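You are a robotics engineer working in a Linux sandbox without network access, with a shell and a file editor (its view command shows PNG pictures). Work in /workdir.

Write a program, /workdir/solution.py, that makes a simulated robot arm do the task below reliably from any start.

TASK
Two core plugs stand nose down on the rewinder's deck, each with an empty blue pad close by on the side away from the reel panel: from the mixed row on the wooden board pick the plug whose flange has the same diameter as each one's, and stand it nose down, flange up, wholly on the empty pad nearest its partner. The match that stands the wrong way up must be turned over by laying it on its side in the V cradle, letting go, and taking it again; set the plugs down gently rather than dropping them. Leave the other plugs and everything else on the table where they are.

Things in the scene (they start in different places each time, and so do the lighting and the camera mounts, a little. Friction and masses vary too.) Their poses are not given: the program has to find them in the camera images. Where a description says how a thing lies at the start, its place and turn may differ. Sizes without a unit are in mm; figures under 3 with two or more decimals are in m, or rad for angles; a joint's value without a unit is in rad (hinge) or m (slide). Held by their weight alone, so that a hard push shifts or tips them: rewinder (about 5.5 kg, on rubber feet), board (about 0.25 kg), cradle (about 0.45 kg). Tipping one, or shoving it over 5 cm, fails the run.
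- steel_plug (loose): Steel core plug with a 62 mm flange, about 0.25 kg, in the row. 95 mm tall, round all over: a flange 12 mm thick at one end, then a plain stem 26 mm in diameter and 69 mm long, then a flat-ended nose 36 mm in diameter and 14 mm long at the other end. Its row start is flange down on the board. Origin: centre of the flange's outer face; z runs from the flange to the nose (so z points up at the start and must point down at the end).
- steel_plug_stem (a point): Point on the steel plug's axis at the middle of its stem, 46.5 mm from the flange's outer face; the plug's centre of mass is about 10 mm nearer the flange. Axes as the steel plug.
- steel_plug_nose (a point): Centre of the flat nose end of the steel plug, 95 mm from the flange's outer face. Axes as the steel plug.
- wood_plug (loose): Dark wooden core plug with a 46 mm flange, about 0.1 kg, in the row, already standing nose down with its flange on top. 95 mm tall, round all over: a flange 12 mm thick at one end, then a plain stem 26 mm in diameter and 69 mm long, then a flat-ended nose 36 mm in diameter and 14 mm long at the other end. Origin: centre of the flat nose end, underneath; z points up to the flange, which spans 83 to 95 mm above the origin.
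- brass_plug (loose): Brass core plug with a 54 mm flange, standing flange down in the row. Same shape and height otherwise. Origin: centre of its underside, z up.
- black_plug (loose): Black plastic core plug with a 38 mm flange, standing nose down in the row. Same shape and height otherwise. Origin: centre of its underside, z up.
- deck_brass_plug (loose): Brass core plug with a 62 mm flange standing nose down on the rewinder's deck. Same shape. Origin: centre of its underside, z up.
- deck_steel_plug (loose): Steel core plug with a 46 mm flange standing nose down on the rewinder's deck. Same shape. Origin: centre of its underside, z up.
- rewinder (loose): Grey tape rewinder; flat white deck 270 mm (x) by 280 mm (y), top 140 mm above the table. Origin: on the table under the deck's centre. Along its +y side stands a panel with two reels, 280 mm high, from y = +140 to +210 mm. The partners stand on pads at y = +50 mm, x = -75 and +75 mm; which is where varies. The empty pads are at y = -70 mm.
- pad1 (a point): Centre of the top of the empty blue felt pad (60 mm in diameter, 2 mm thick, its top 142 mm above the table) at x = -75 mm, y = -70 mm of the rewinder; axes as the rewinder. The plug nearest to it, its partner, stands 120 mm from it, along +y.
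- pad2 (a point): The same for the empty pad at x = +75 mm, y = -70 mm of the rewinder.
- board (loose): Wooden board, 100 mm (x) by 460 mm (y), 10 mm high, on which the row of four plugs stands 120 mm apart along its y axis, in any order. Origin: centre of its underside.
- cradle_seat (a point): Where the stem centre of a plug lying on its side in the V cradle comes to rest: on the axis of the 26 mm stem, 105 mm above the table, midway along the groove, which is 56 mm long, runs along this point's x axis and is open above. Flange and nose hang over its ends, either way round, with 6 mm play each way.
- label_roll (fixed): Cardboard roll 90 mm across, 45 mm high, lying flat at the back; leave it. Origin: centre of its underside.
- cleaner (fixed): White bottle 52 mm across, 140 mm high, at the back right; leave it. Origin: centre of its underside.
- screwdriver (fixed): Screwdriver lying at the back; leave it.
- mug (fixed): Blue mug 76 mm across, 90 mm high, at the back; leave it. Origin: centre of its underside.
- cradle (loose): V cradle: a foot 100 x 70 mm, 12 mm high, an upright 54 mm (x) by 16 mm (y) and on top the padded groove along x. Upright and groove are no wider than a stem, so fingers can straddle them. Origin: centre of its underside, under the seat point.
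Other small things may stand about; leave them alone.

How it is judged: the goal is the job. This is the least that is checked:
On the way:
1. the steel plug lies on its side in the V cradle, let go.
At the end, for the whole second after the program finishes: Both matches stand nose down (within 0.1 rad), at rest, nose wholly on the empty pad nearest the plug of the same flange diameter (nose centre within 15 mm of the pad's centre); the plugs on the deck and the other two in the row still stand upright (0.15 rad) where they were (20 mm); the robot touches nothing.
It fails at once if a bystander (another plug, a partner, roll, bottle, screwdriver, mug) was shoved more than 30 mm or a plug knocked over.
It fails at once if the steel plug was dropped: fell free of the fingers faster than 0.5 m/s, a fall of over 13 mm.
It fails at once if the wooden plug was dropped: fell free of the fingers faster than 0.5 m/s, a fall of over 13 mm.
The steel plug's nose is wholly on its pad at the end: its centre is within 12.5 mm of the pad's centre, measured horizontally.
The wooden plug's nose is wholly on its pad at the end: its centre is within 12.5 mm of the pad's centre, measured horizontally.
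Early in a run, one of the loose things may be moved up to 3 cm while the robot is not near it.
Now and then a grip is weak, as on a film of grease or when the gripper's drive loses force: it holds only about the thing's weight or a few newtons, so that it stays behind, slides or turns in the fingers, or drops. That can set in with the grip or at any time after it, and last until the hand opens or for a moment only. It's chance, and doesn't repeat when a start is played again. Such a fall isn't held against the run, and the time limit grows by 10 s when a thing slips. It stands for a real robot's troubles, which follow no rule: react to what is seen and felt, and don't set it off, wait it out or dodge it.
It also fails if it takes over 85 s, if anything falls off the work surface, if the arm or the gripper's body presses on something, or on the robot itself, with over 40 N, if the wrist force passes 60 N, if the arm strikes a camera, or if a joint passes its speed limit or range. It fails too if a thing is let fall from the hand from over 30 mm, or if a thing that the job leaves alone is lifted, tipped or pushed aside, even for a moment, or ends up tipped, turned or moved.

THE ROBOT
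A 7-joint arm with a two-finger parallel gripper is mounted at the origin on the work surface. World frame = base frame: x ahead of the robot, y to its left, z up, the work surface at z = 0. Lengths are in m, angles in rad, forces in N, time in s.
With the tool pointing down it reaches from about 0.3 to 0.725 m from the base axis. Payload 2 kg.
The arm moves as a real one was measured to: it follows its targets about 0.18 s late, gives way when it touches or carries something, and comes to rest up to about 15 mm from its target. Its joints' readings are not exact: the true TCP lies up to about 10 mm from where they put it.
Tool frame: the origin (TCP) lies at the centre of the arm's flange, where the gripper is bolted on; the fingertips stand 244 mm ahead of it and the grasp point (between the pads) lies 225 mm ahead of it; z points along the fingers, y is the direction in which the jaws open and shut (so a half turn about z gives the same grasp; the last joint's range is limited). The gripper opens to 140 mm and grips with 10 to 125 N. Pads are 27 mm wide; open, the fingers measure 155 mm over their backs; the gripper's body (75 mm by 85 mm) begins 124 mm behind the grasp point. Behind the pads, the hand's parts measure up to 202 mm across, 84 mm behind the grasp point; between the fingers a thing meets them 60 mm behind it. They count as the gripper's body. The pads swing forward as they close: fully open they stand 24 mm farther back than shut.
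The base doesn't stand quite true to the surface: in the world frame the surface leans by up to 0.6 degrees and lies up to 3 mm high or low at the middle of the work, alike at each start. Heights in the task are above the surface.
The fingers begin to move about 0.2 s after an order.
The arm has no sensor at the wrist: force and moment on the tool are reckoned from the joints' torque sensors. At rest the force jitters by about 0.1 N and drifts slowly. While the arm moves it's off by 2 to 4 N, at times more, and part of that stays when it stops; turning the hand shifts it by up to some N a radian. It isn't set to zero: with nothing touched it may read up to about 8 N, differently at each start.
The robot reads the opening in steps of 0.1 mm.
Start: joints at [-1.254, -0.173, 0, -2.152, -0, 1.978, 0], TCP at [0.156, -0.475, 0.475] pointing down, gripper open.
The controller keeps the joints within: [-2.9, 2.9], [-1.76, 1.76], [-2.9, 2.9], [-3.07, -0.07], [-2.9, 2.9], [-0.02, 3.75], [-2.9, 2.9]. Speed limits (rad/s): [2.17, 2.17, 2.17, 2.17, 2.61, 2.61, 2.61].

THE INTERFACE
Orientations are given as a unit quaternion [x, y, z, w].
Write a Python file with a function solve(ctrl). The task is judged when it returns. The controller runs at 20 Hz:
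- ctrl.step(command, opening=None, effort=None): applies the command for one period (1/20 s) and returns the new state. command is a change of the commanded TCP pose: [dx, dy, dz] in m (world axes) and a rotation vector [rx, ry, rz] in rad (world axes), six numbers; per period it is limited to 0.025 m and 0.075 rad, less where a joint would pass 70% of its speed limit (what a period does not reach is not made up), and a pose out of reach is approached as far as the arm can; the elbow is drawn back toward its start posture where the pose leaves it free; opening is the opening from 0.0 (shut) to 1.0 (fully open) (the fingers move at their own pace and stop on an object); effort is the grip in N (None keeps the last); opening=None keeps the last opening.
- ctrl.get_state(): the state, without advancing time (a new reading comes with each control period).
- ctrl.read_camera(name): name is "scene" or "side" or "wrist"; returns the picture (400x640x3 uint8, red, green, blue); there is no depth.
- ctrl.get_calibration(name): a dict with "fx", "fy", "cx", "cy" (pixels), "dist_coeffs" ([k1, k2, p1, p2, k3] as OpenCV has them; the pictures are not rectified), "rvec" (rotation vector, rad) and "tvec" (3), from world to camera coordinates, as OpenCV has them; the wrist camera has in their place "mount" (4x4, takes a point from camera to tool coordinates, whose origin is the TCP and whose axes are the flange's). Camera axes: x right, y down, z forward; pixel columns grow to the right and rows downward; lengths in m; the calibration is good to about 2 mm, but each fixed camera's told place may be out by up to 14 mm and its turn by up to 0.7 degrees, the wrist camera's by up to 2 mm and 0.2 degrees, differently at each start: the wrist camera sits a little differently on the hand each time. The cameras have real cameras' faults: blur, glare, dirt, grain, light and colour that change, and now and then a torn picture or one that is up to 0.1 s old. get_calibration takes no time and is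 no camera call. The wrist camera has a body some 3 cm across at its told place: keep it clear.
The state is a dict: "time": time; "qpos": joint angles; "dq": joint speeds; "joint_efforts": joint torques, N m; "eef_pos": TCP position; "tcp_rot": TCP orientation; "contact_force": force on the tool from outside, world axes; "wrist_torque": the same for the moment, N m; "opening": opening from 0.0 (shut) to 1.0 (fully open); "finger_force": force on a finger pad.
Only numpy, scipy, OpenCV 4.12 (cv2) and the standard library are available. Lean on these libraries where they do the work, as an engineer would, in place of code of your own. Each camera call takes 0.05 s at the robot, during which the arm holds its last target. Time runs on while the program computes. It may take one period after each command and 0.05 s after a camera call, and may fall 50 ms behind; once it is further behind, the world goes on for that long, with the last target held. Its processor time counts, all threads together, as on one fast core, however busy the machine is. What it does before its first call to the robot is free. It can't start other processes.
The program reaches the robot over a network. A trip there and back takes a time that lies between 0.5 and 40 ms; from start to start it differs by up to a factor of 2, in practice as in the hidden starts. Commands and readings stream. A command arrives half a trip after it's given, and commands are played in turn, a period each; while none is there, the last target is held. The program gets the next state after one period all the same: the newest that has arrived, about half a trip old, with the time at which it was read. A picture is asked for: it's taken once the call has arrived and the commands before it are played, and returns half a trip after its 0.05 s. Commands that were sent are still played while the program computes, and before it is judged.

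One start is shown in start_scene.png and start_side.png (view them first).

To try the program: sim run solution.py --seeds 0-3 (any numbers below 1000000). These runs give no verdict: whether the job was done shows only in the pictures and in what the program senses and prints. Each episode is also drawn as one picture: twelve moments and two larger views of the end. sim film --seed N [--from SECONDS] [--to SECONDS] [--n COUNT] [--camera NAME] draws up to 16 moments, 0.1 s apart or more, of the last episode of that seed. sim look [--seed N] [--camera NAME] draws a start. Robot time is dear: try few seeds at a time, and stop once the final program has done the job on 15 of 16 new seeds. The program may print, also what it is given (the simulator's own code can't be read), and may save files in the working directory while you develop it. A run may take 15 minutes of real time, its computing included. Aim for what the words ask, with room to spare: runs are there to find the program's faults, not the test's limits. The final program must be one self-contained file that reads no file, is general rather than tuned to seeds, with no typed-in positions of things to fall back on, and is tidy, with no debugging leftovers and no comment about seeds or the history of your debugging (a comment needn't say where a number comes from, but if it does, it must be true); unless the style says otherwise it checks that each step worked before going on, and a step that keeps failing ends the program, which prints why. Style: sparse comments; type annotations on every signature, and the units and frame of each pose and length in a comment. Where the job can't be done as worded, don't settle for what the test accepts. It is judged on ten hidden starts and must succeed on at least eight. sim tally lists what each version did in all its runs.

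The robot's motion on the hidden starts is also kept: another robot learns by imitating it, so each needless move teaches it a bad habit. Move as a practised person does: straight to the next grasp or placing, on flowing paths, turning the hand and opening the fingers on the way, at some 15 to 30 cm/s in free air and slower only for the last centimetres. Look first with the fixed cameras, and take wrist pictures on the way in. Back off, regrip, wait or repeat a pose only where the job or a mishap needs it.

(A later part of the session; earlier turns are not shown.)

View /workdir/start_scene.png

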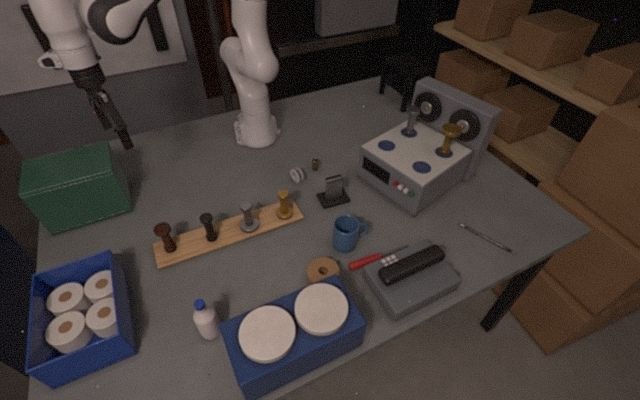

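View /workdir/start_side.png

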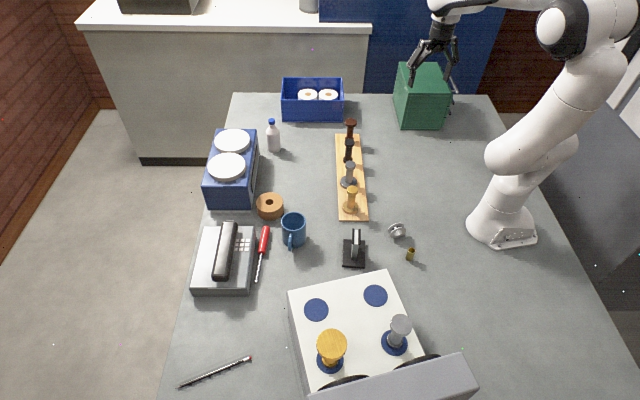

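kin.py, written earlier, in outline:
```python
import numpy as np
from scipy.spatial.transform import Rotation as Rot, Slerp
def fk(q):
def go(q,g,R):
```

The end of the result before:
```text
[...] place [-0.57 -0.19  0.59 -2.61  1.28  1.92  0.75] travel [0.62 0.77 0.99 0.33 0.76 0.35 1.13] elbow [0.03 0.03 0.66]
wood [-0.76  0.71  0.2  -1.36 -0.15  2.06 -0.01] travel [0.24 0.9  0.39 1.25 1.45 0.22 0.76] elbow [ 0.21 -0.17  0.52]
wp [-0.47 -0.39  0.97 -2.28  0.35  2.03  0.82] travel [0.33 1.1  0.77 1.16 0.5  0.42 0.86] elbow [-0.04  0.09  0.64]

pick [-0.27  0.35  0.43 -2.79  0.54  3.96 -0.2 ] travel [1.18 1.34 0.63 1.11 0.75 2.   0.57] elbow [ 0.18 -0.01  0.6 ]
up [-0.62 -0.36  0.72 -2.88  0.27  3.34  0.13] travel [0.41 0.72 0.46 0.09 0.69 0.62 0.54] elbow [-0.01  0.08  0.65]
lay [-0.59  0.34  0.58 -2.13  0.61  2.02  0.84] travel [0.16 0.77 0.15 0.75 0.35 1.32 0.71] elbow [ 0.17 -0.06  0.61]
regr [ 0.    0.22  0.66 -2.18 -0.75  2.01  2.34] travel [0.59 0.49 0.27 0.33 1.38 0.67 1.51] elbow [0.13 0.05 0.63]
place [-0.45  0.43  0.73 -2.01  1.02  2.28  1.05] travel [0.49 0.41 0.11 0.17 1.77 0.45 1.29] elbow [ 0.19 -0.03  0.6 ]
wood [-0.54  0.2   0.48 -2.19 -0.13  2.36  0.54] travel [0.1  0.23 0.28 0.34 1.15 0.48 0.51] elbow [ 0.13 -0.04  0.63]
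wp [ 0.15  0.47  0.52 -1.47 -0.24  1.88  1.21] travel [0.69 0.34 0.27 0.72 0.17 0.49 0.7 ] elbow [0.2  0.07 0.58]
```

```bash
cd /workdir; cat > k2.py <<'E'
from kin import *
np.set_printoptions(precision=2,suppress=True,linewidth=150)
import itertools
res={}
for pl,cr,cy,pad in itertools.product([(.47,-.5),(.47,-.04),(.6,-.45)],[(.37,.19),(.49,.08),(.49,.19),(.37,.08)],[-68,-112],[(.39,.35),(.59,.26)]):
    q=Q0
    for n,g,R in [('pick',[*pl,.05],tool(-90,40)),('up',[*pl,.2],tool(-90,40)),('lay',[*cr,.105],tool(cy,-50)),('regr',[*cr,.105],tool(cy,32)),('place',[*pad,.184],tool(-90,-58)),('wood',[*pl,.08],tool(-90,0)),('wp',[*pad,.21],tool(-60,0))]:
        q,Q=go(q,np.array(g),R);res.setdefault(n,[]).append(Q)
for n,v in res.items():
    v=np.vstack(v);print(n,v.min(0),v.max(0))
E
python3 k2.py
cat > ex1.py <<'E'
import numpy as np, cv2, pickle, time
from scipy.spatial.transform import Rotation as Rot, Slerp
def tool(yaw,tilt):
    return (Rot.from_euler('z',yaw,degrees=True)*Rot.from_euler('y',-tilt,degrees=True)*Rot.from_euler('x',180,degrees=True))
def solve(ctrl):
    s=ctrl.get_state();log=[];pics=[]
    cp=np.array(s['eef_pos']);cR=Rot.from_quat(s['tcp_rot'])
    def step(p,R,o=None):
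        nonlocal cp,cR,s
        s=ctrl.step(np.r_[p-cp,(R*cR.inv()).as_rotvec()],o);cp,cR=p,R
        log.append((s,p,R.as_quat()))
    def go(g,R,T,o=None,w=20):
        g0=cp+cR.apply([0,0,.225]);sl=Slerp([0,1],Rot.concatenate([cR,R]));n=int(T*20)
        for i in range(1,n+1+w):
            u=min(i/n,1);u=u**3*(10-15*u+6*u*u);Rs=sl(u)
            step(g0+(np.array(g)-g0)*u-Rs.apply([0,0,.225]),Rs,o)
        Rm=Rot.from_quat(s['tcp_rot'])
        print(round(s['time'],2),'err',(1000*(s['eef_pos']+Rm.apply([0,0,.225])-g)).round(1),np.degrees((Rm*R.inv()).as_rotvec()).round(2),s['qpos'].round(2),s['contact_force'].round(1))
        pics.append((s,ctrl.read_camera('wrist')))
    go([.49,-.44,.2],tool(-90,40),2.5,.6)
    go([.49,-.46,.15],tool(-90,40),1,.55)
    go([.49,-.2,.22],tool(-90,10),2,.4)
    go([.40,.08,.22],tool(-75,-50),3,.186)
    go([.39,.14,.17],tool(-75,-50),1.5,0)
    go([.39,.18,.17],tool(-75,32),3,.55)
    go([.39,.18,.17],tool(-75,0),2,1)
    go([.45,.22,.27],tool(-90,-40),2,.186)
    go([.54,.31,.24],tool(-90,-58),2,.186)
    for k in range(4): go([.54,.31,.24-.003*(k+1)],tool(-90,-58),.2,.186,10)
    pickle.dump((log,pics,ctrl.get_calibration('wrist')),open('/workdir/d/ex1.pkl','wb'))
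E
sim run ex1.py --seeds 0; python3 -c "
import pickle,cv2,numpy as np
l,p,c=pickle.load(open('d/ex1.pkl','rb'));ims=[x[1] for x in p]
cv2.imwrite('pics/w.png',np.vstack([np.hstack(ims[i:i+3]) for i in range(0,9,3)])[...,::-1])"
```

View /workdir/pics/w.png

```text
pick [-1.49 -1.03 -0.07 -2.86 -1.32  1.98 -0.  ] [-0.41  0.62  1.83 -1.75  0.48  2.71  2.02]
up [-1.46 -1.09 -0.1  -2.37 -1.31  2.04  1.4 ] [-0.38  0.62  1.8  -1.74  0.52  2.59  2.02]
lay [-2.45 -1.03  0.02 -2.95 -0.99  1.2   0.32] [-0.44  0.48  1.99 -1.74  1.59  2.45  1.66]
regr [-2.42 -1.08  0.34 -2.95 -0.78  1.2   0.32] [ 0.27  0.51  1.94 -1.69  1.59  2.58  2.75]
place [-2.15 -1.08  0.33 -2.73 -0.78  1.44  0.8 ] [ 0.28  0.5   1.97 -1.69  1.6   2.39  2.72]
wood [-3.11 -1.24  0.04 -2.62 -0.06  1.4   0.22] [-0.4   0.77  1.93 -1.17  1.6   2.44  1.46]
wp [-3.11 -1.24  0.04 -2.54 -0.22  1.66  0.21] [-0.05  0.77  1.83 -1.17  1.17  2.44  1.6 ]
seed 0: ran (33.07 s)
  peaks (forces smoothed over 0.04 s; joint_speed as a share of its limit): {'wrist_N': 0.79, 'joint_speed': 0.6}
  printed:
    3.49 err [-4.7  5.1 -2.3] [0.73 0.53 0.53] [-0.8   0.1   0.28 -2.15 -0.97  2.38  1.71] [ 2.   1.7 -6.9]
    5.57 err [-6.8  5.  -0.9] [0.62 0.97 0.09] [-0.63  0.2   0.06 -2.14 -1.04  2.45  1.79] [ 2.6  0.4 -7.8]
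    8.64 err [ 6.3 -5.2 -2. ] [-1.08 -0.   -1.07] [-0.4  -0.09  0.1  -2.17 -0.21  2.12  1.4 ] [ 3.7  2.  -5. ]
    12.72 err [ 2.1 -6.6 -1.4] [-2.21  0.91 -0.2 ] [-0.3  -0.05 -0.03 -2.26  0.66  1.63  0.75] [ 3.7  1.4 -2. ]
    15.29 err [-0.9 -5.1  2.6] [-1.25  1.42  0.32] [-0.22 -0.03  0.02 -2.38  0.75  1.78  0.73] [ 2.   0.3 -0.3]
    19.37 err [-4.1 -0.2 -3. ] [1.13 0.78 0.37] [ 0.3  -0.11  0.45 -2.34 -0.45  1.94  2.27] [ 1.9  1.1 -7.8]
    22.44 err [ 6.7 -3.6 -1.4] [-1.89  0.55 -1.14] [ 0.42 -0.27  0.02 -2.47 -0.03  2.17  1.78] [ 2.7  3.9 -5.2]
    25.52 err [-3.9 -3.7 -4.6] [-1.37  0.57 -0.92] [ 0.4  -0.31 -0.29 -2.39  0.68  2.08  1.36] [ 2.8  1.9 -2.2]
    28.59 err [-5.8 -3.1 -4.3] [-1.39  1.25 -0.44] [ 0.23  0.11 -0.11 -2.15  1.17  2.    1.03] [ 3.6  0.5 -1. ]
    29.37 err [-6.3 -2.6 -2.5] [-1.15  1.34 -0.31] [ 0.18  0.11 -0.07 -2.15  1.17  2.    1.03] [ 3.3 -0.  -0.5]
    30.14 err [-6.9 -2.3 -1.7] [-0.96  1.45 -0.15] [ 0.15  0.12 -0.03 -2.15  1.17  2.    1.02] [3.4 1.2 0.5]
    30.92 err [-7.5 -2.  -0.9] [-0.81  1.54 -0.  ] [ 0.12  0.12 -0.   -2.15  1.17  2.    1.02] [3.  0.5 1.4]
    31.69 err [-7.3 -1.9 -0.7] [-0.79  1.55  0.04] [ 0.1   0.13  0.02 -2.15  1.17  2.    1.01] [ 3.1  0.8 -0. ]
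seed 0 drawn, picture: /workdir/pics/film_15_0.png
1 run
```

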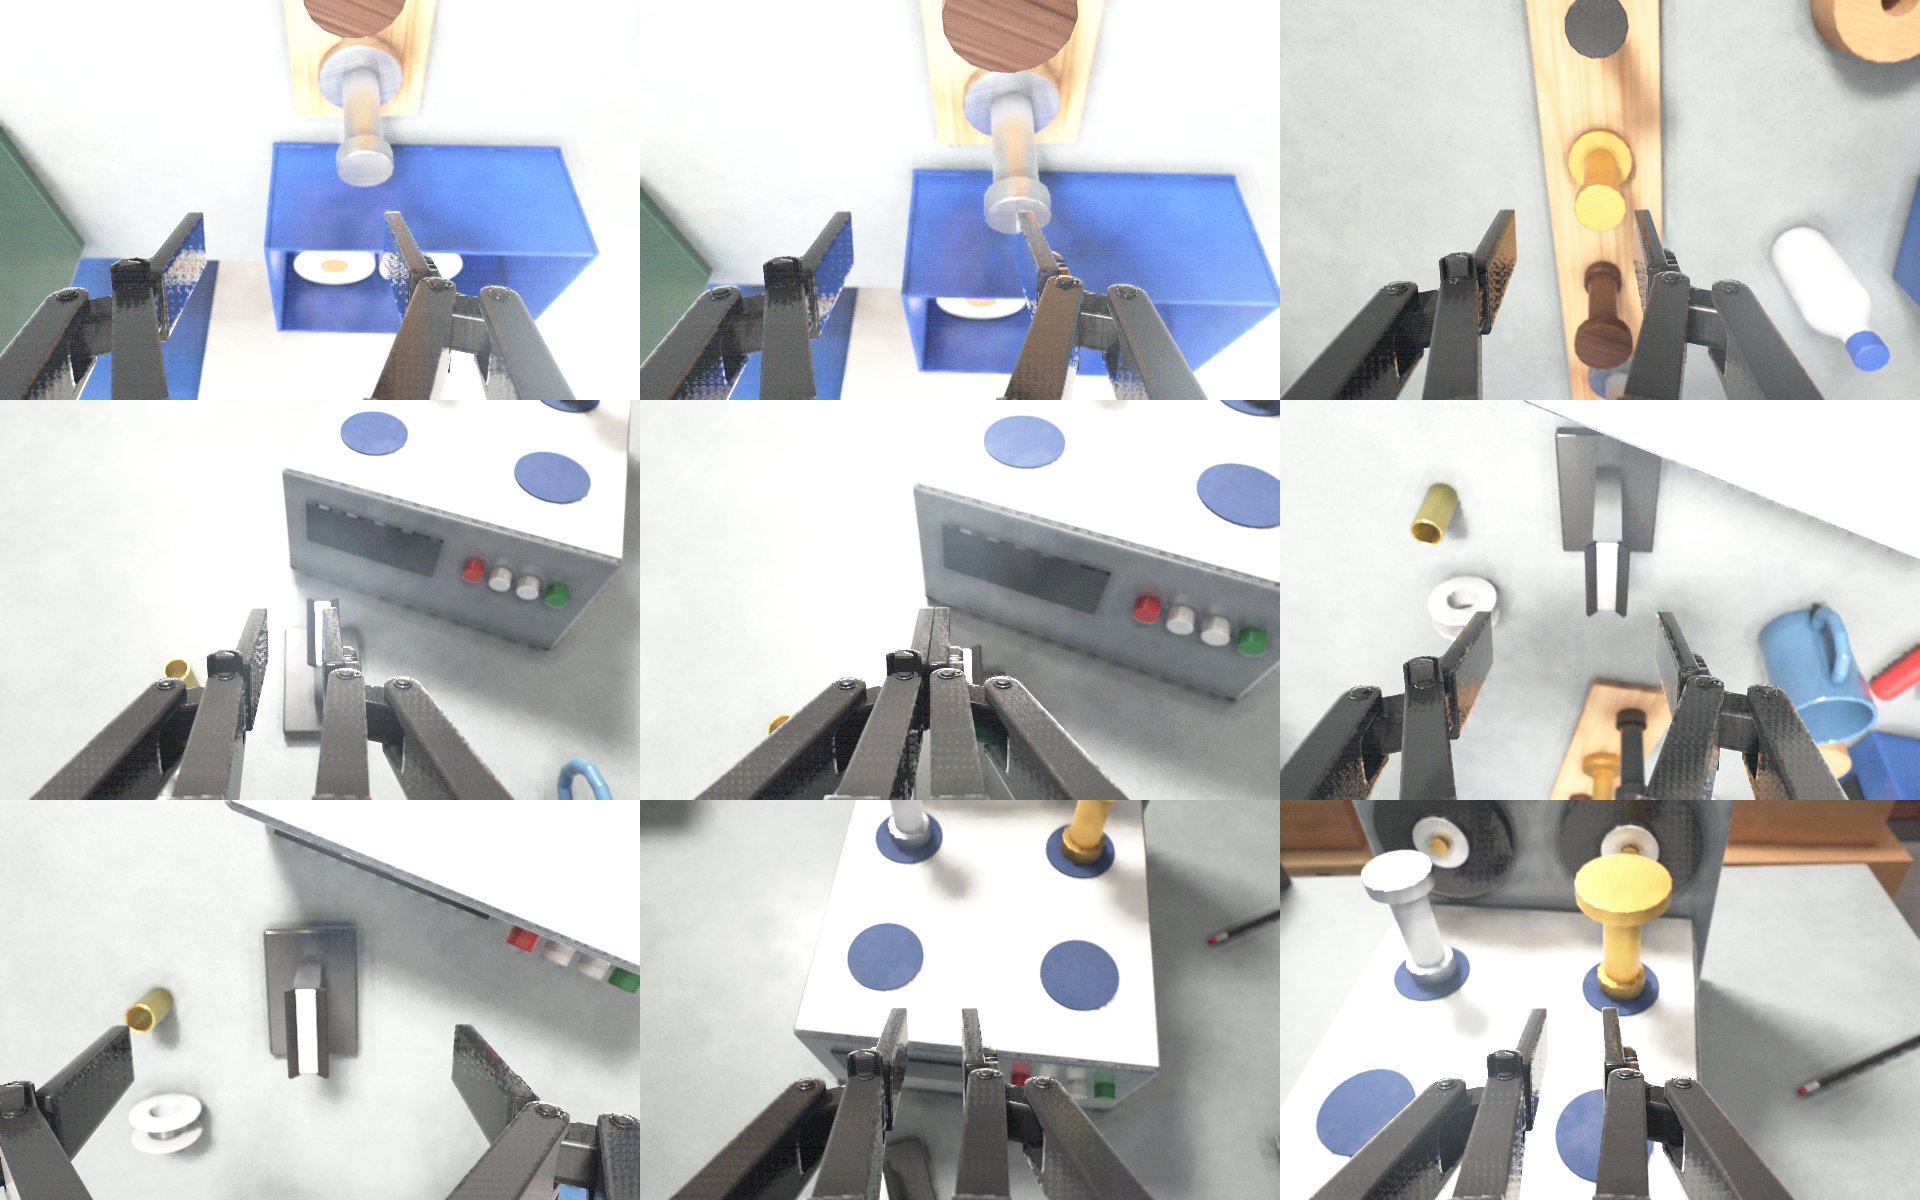

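```bash
cd /workdir; cat > a1.py <<'E'
import pickle,cv2,numpy as np
from scipy.spatial.transform import Rotation as Rot
np.set_printoptions(precision=1,suppress=True,linewidth=170)
l,p,c=pickle.load(open('d/ex1.pkl','rb'))
t=np.array([x[0]['time'] for x in l]);P=np.array([x[0]['eef_pos'] for x in l]);R=Rot.from_quat([x[0]['tcp_rot'] for x in l])
G=P+R.apply([0,0,.225]);Rc=Rot.from_quat([x[2] for x in l]);Gc=np.array([x[1] for x in l])+Rc.apply([0,0,.225])
for k in range(2,7): print(k,np.std(G[k:]-Gc[:-k],0)*1000)
for i in list(range(60,115,2))+list(range(230,310,2)):
    print(round(t[i],3),Gc[i]*1000,(G[i]-Gc[i-4])*1000,np.degrees((R[i]*Rc[i-4].inv()).as_rotvec()),l[i][0]['contact_force'],round(l[i][0]['opening'],3))
cv2.imwrite('pics/z.png',np.hstack([cv2.resize(p[i][1][y:y+200,x:x+130],None,fx=5,fy=5,interpolation=cv2.INTER_CUBIC) for i,x,y in [(3,260,170),(5,260,20),(6,245,100)]])[...,::-1])
E
python3 a1.py
```

View /workdir/pics/z.png

View /workdir/pics/film_15_0.png

```text
2 [7.9 7.7 4.3]
3 [6.5 5.7 3.3]
4 [5.9 4.4 2.5]
5 [6.2 4.3 2.1]
6 [7.3 5.5 2.4]
3.042 [ 490. -440.  200.] [-4.4  6.  -2.5] [1.  0.3 0.5] [ 4.   1.8 -7.8] 0.6
3.142 [ 490. -440.  200.] [-4.5  5.9 -2.5] [0.9 0.4 0.5] [ 4.4  0.6 -8.2] 0.6
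3.242 [ 490. -440.  200.] [-4.5  5.6 -2.4] [0.9 0.4 0.5] [ 4.2  0.9 -7.5] 0.6
3.342 [ 490. -440.  200.] [-4.6  5.4 -2.4] [0.8 0.5 0.5] [ 3.5  1.1 -7.4] 0.6
3.442 [ 490. -440.  200.] [-4.7  5.2 -2.4] [0.8 0.5 0.5] [ 2.7  0.9 -7.5] 0.6
3.617 [ 490.  -440.   199.9] [-4.8  4.8 -2.2] [0.7 0.6 0.5] [ 2.2  1.3 -8. ] 0.6
3.717 [ 490.  -440.5  198.7] [-4.8  4.8 -2.2] [0.6 0.6 0.5] [ 2.4  1.6 -8.3] 0.6
3.817 [ 490.  -442.1  194.8] [-5.   4.5 -2.2] [0.6 0.6 0.5] [ 3.1  0.8 -7.9] 0.571
3.917 [ 490.  -444.7  188.2] [-5.6  4.5 -1.4] [0.6 0.7 0.4] [ 2.6  1.9 -7.5] 0.55
4.017 [ 490.  -448.1  179.7] [-6.9  5.3 -0.2] [0.7 0.8 0.2] [ 2.5  3.2 -6.6] 0.55
4.117 [ 490.  -451.9  170.3] [-8.   6.2  1. ] [0.8 0.8 0. ] [ 4.2  0.3 -6.6] 0.55
4.217 [ 490.  -455.3  161.8] [-8.7  6.8  1.4] [ 0.8  0.9 -0. ] [ 4.8  1.4 -6.6] 0.55
4.317 [ 490.  -457.9  155.2] [-9.6  7.2  0.8] [ 0.9  0.9 -0. ] [ 1.9  2.  -8.1] 0.55
4.417 [ 490.  -459.5  151.3] [-10.1   7.4  -0.4] [ 1.   1.  -0.1] [ 3.1  2.  -7.9] 0.55
4.517 [ 490.  -460.   150.1] [-10.3   7.3  -1.7] [ 1.1  1.  -0.1] [ 2.4  0.3 -6.9] 0.55
4.617 [ 490. -460.  150.] [-9.9  7.1 -2.8] [ 1.2  1.  -0.1] [ 1.2  1.  -7.5] 0.55
4.717 [ 490. -460.  150.] [-9.2  6.9 -3.3] [ 1.2  1.  -0.2] [ 2.8  1.3 -6.8] 0.55
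4.817 [ 490. -460.  150.] [-8.5  6.7 -2.8] [ 1.1  1.  -0.1] [ 2.6  1.  -7.5] 0.55
4.917 [ 490. -460.  150.] [-7.6  6.5 -2.1] [ 1.   1.  -0.1] [ 3.1  1.4 -7.8] 0.55
5.017 [ 490. -460.  150.] [-7.2  6.3 -1.6] [ 0.9  1.  -0. ] [ 1.9  1.2 -8.5] 0.55
5.117 [ 490. -460.  150.] [-7.1  6.1 -1.5] [ 0.9  1.  -0. ] [ 2.1  0.8 -7.9] 0.55
5.217 [ 490. -460.  150.] [-7.1  5.8 -1.4] [0.8 1.  0. ] [ 1.8  0.2 -6.7] 0.55
5.317 [ 490. -460.  150.] [-7.   5.5 -1.2] [0.8 1.  0. ] [ 2.5  0.7 -8. ] 0.55
5.417 [ 490. -460.  150.] [-6.9  5.3 -1.1] [0.7 1.  0.1] [ 2.2  0.8 -7.5] 0.55
5.517 [ 490. -460.  150.] [-6.9  5.1 -1. ] [0.6 1.  0.1] [ 2.6  0.2 -7.7] 0.55
5.692 [ 490. -460.  150.] [-6.7  4.8 -0.7] [0.6 1.  0.1] [ 2.4  0.1 -8.1] 0.55
5.792 [ 490.  -459.   150.3] [-6.6  4.7 -0.7] [0.5 1.  0.1] [ 3.   0.5 -7.9] 0.55
5.892 [ 490.  -455.8  151.1] [-6.5  4.6 -0.6] [0.5 1.  0.2] [ 3.2  0.6 -8.1] 0.521
11.767 [400.  80. 220.] [ 2.1 -6.8 -1.7] [-2.3  1.  -0.2] [ 2.7  0.9 -1.2] 0.186
11.867 [400.  80. 220.] [ 2.1 -6.7 -1.5] [-2.2  0.9 -0.2] [ 3.   1.2 -2. ] 0.186
11.967 [400.  80. 220.] [ 2.1 -6.6 -1.4] [-2.2  0.9 -0.2] [ 3.9  1.4 -1.8] 0.186
12.067 [400.  80. 220.] [ 2.1 -6.6 -1.4] [-2.2  0.9 -0.2] [ 4.   0.8 -2. ] 0.186
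12.167 [400.  80. 220.] [ 2.1 -6.6 -1.4] [-2.2  0.9 -0.2] [ 3.8  1.  -2. ] 0.186
12.267 [400.  80. 220.] [ 2.1 -6.6 -1.4] [-2.2  0.9 -0.2] [ 3.6  0.9 -2. ] 0.186
12.367 [400.  80. 220.] [ 2.1 -6.6 -1.4] [-2.2  0.9 -0.2] [ 3.7  1.2 -1.8] 0.186
12.467 [400.  80. 220.] [ 2.1 -6.6 -1.4] [-2.2  0.9 -0.2] [ 3.6  1.3 -1.8] 0.186
12.567 [400.  80. 220.] [ 2.1 -6.6 -1.4] [-2.2  0.9 -0.2] [ 3.8  1.3 -1.9] 0.186
12.667 [400.  80. 220.] [ 2.1 -6.6 -1.4] [-2.2  0.9 -0.2] [ 3.6  1.2 -1.8] 0.186
12.842 [400.  80. 220.] [ 2.1 -6.6 -1.4] [-2.2  0.9 -0.2] [ 3.9  1.4 -1.7] 0.186
12.942 [399.9  80.5 219.6] [ 2.1 -6.6 -1.4] [-2.2  0.9 -0.2] [ 3.8  1.3 -1.8] 0.186
13.042 [399.6  82.1 218.2] [ 2.1 -6.5 -1.3] [-2.2  0.9 -0.2] [ 4.   1.2 -1.6] 0.157
13.142 [399.1  85.2 215.7] [ 2.  -6.7 -1. ] [-2.1  0.9 -0.2] [ 3.7  0.8 -1.2] 0.004
13.242 [398.4  89.8 211.8] [ 1.5 -7.1 -0.1] [-2.   1.  -0.2] [ 1.8  0.1 -1.6] 0.0
13.342 [397.4  95.7 206.9] [ 0.3 -7.1  1.5] [-1.7  1.2 -0.1] [ 0.4  1.4 -0.1] 0.0
13.442 [396.2 102.6 201.2] [-0.5 -7.   3. ] [-1.4  1.3 -0. ] [ 0.6  2.4 -0.9] 0.0
13.542 [395. 110. 195.] [-0.5 -6.9  3.7] [-1.3  1.4  0.1] [ 3.   2.  -1.3] 0.0
13.642 [393.8 117.4 188.8] [-0.3 -6.4  3.8] [-1.2  1.4  0.1] [ 1.7 -0.4 -1.5] 0.0
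13.742 [392.6 124.3 183.1] [-0.1 -5.9  3.6] [-1.2  1.4  0.2] [ 3.2  0.9 -0.3] 0.0
13.842 [391.6 130.2 178.2] [-0.1 -5.5  3.4] [-1.2  1.5  0.2] [ 1.8  1.3 -0.1] 0.0
13.942 [390.9 134.8 174.3] [-0.3 -5.3  3.2] [-1.2  1.5  0.3] [-0.2  2.  -1.4] 0.0
14.042 [390.4 137.9 171.8] [-0.5 -5.3  3.1] [-1.2  1.5  0.3] [ 1.9  1.9 -0.5] 0.0
14.142 [390.1 139.5 170.4] [-0.7 -5.3  3. ] [-1.2  1.5  0.3] [ 2.2  2.5 -1.3] 0.0
14.242 [390. 140. 170.] [-1.  -5.5  2.9] [-1.2  1.5  0.3] [ 1.5  1.4 -0.3] 0.0
14.342 [390. 140. 170.] [-1.1 -5.7  2.9] [-1.2  1.5  0.3] [ 1.9  0.9 -1.2] 0.0
14.442 [390. 140. 170.] [-1.1 -5.8  2.8] [-1.2  1.5  0.2] [ 2.5  0.5 -0.8] 0.0
14.542 [390. 140. 170.] [-1.  -5.8  2.8] [-1.2  1.5  0.2] [ 2.   0.4 -0.6] 0.0
14.642 [390. 140. 170.] [-0.9 -5.8  2.8] [-1.2  1.5  0.2] [ 2.1  0.  -1.1] 0.0
14.742 [390. 140. 170.] [-0.9 -5.8  2.7] [-1.2  1.5  0.2] [ 2.1  0.3 -1.2] 0.0
14.842 [390. 140. 170.] [-0.9 -5.7  2.7] [-1.2  1.5  0.2] [ 2.2  0.3 -0.9] 0.0
14.942 [390. 140. 170.] [-0.9 -5.5  2.7] [-1.2  1.4  0.3] [ 2.6  0.3 -1.1] 0.0
15.042 [390. 140. 170.] [-0.9 -5.4  2.6] [-1.2  1.4  0.3] [ 2.   0.5 -0.9] 0.0
15.142 [390. 140. 170.] [-0.9 -5.2  2.6] [-1.2  1.4  0.3] [ 1.5  0.5 -0.6] 0.0
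15.242 [390. 140. 170.] [-0.9 -5.1  2.6] [-1.2  1.4  0.3] [ 1.9  0.3 -0.3] 0.0
15.417 [390. 140. 170.] [-0.9 -4.9  2.5] [-1.3  1.4  0.3] [ 1.3  0.1 -0.8] 0.0
15.517 [390. 140. 170.] [-0.9 -4.8  2.5] [-1.3  1.4  0.4] [ 1.2 -0.2 -0.7] 0.0
15.617 [390.  140.2 170. ] [-0.8 -4.8  2.5] [-1.3  1.4  0.4] [ 2.4 -0.1 -0.5] 0.029
15.717 [390.  140.5 170. ] [-0.5 -4.7  2.2] [-1.2  1.4  0.4] [ 3.4  1.4 -0.8] 0.204
15.817 [390.  141.1 170. ] [ 0.3 -4.5  1.7] [-1.1  1.3  0.4] [ 1.5  1.3 -1.4] 0.383
```

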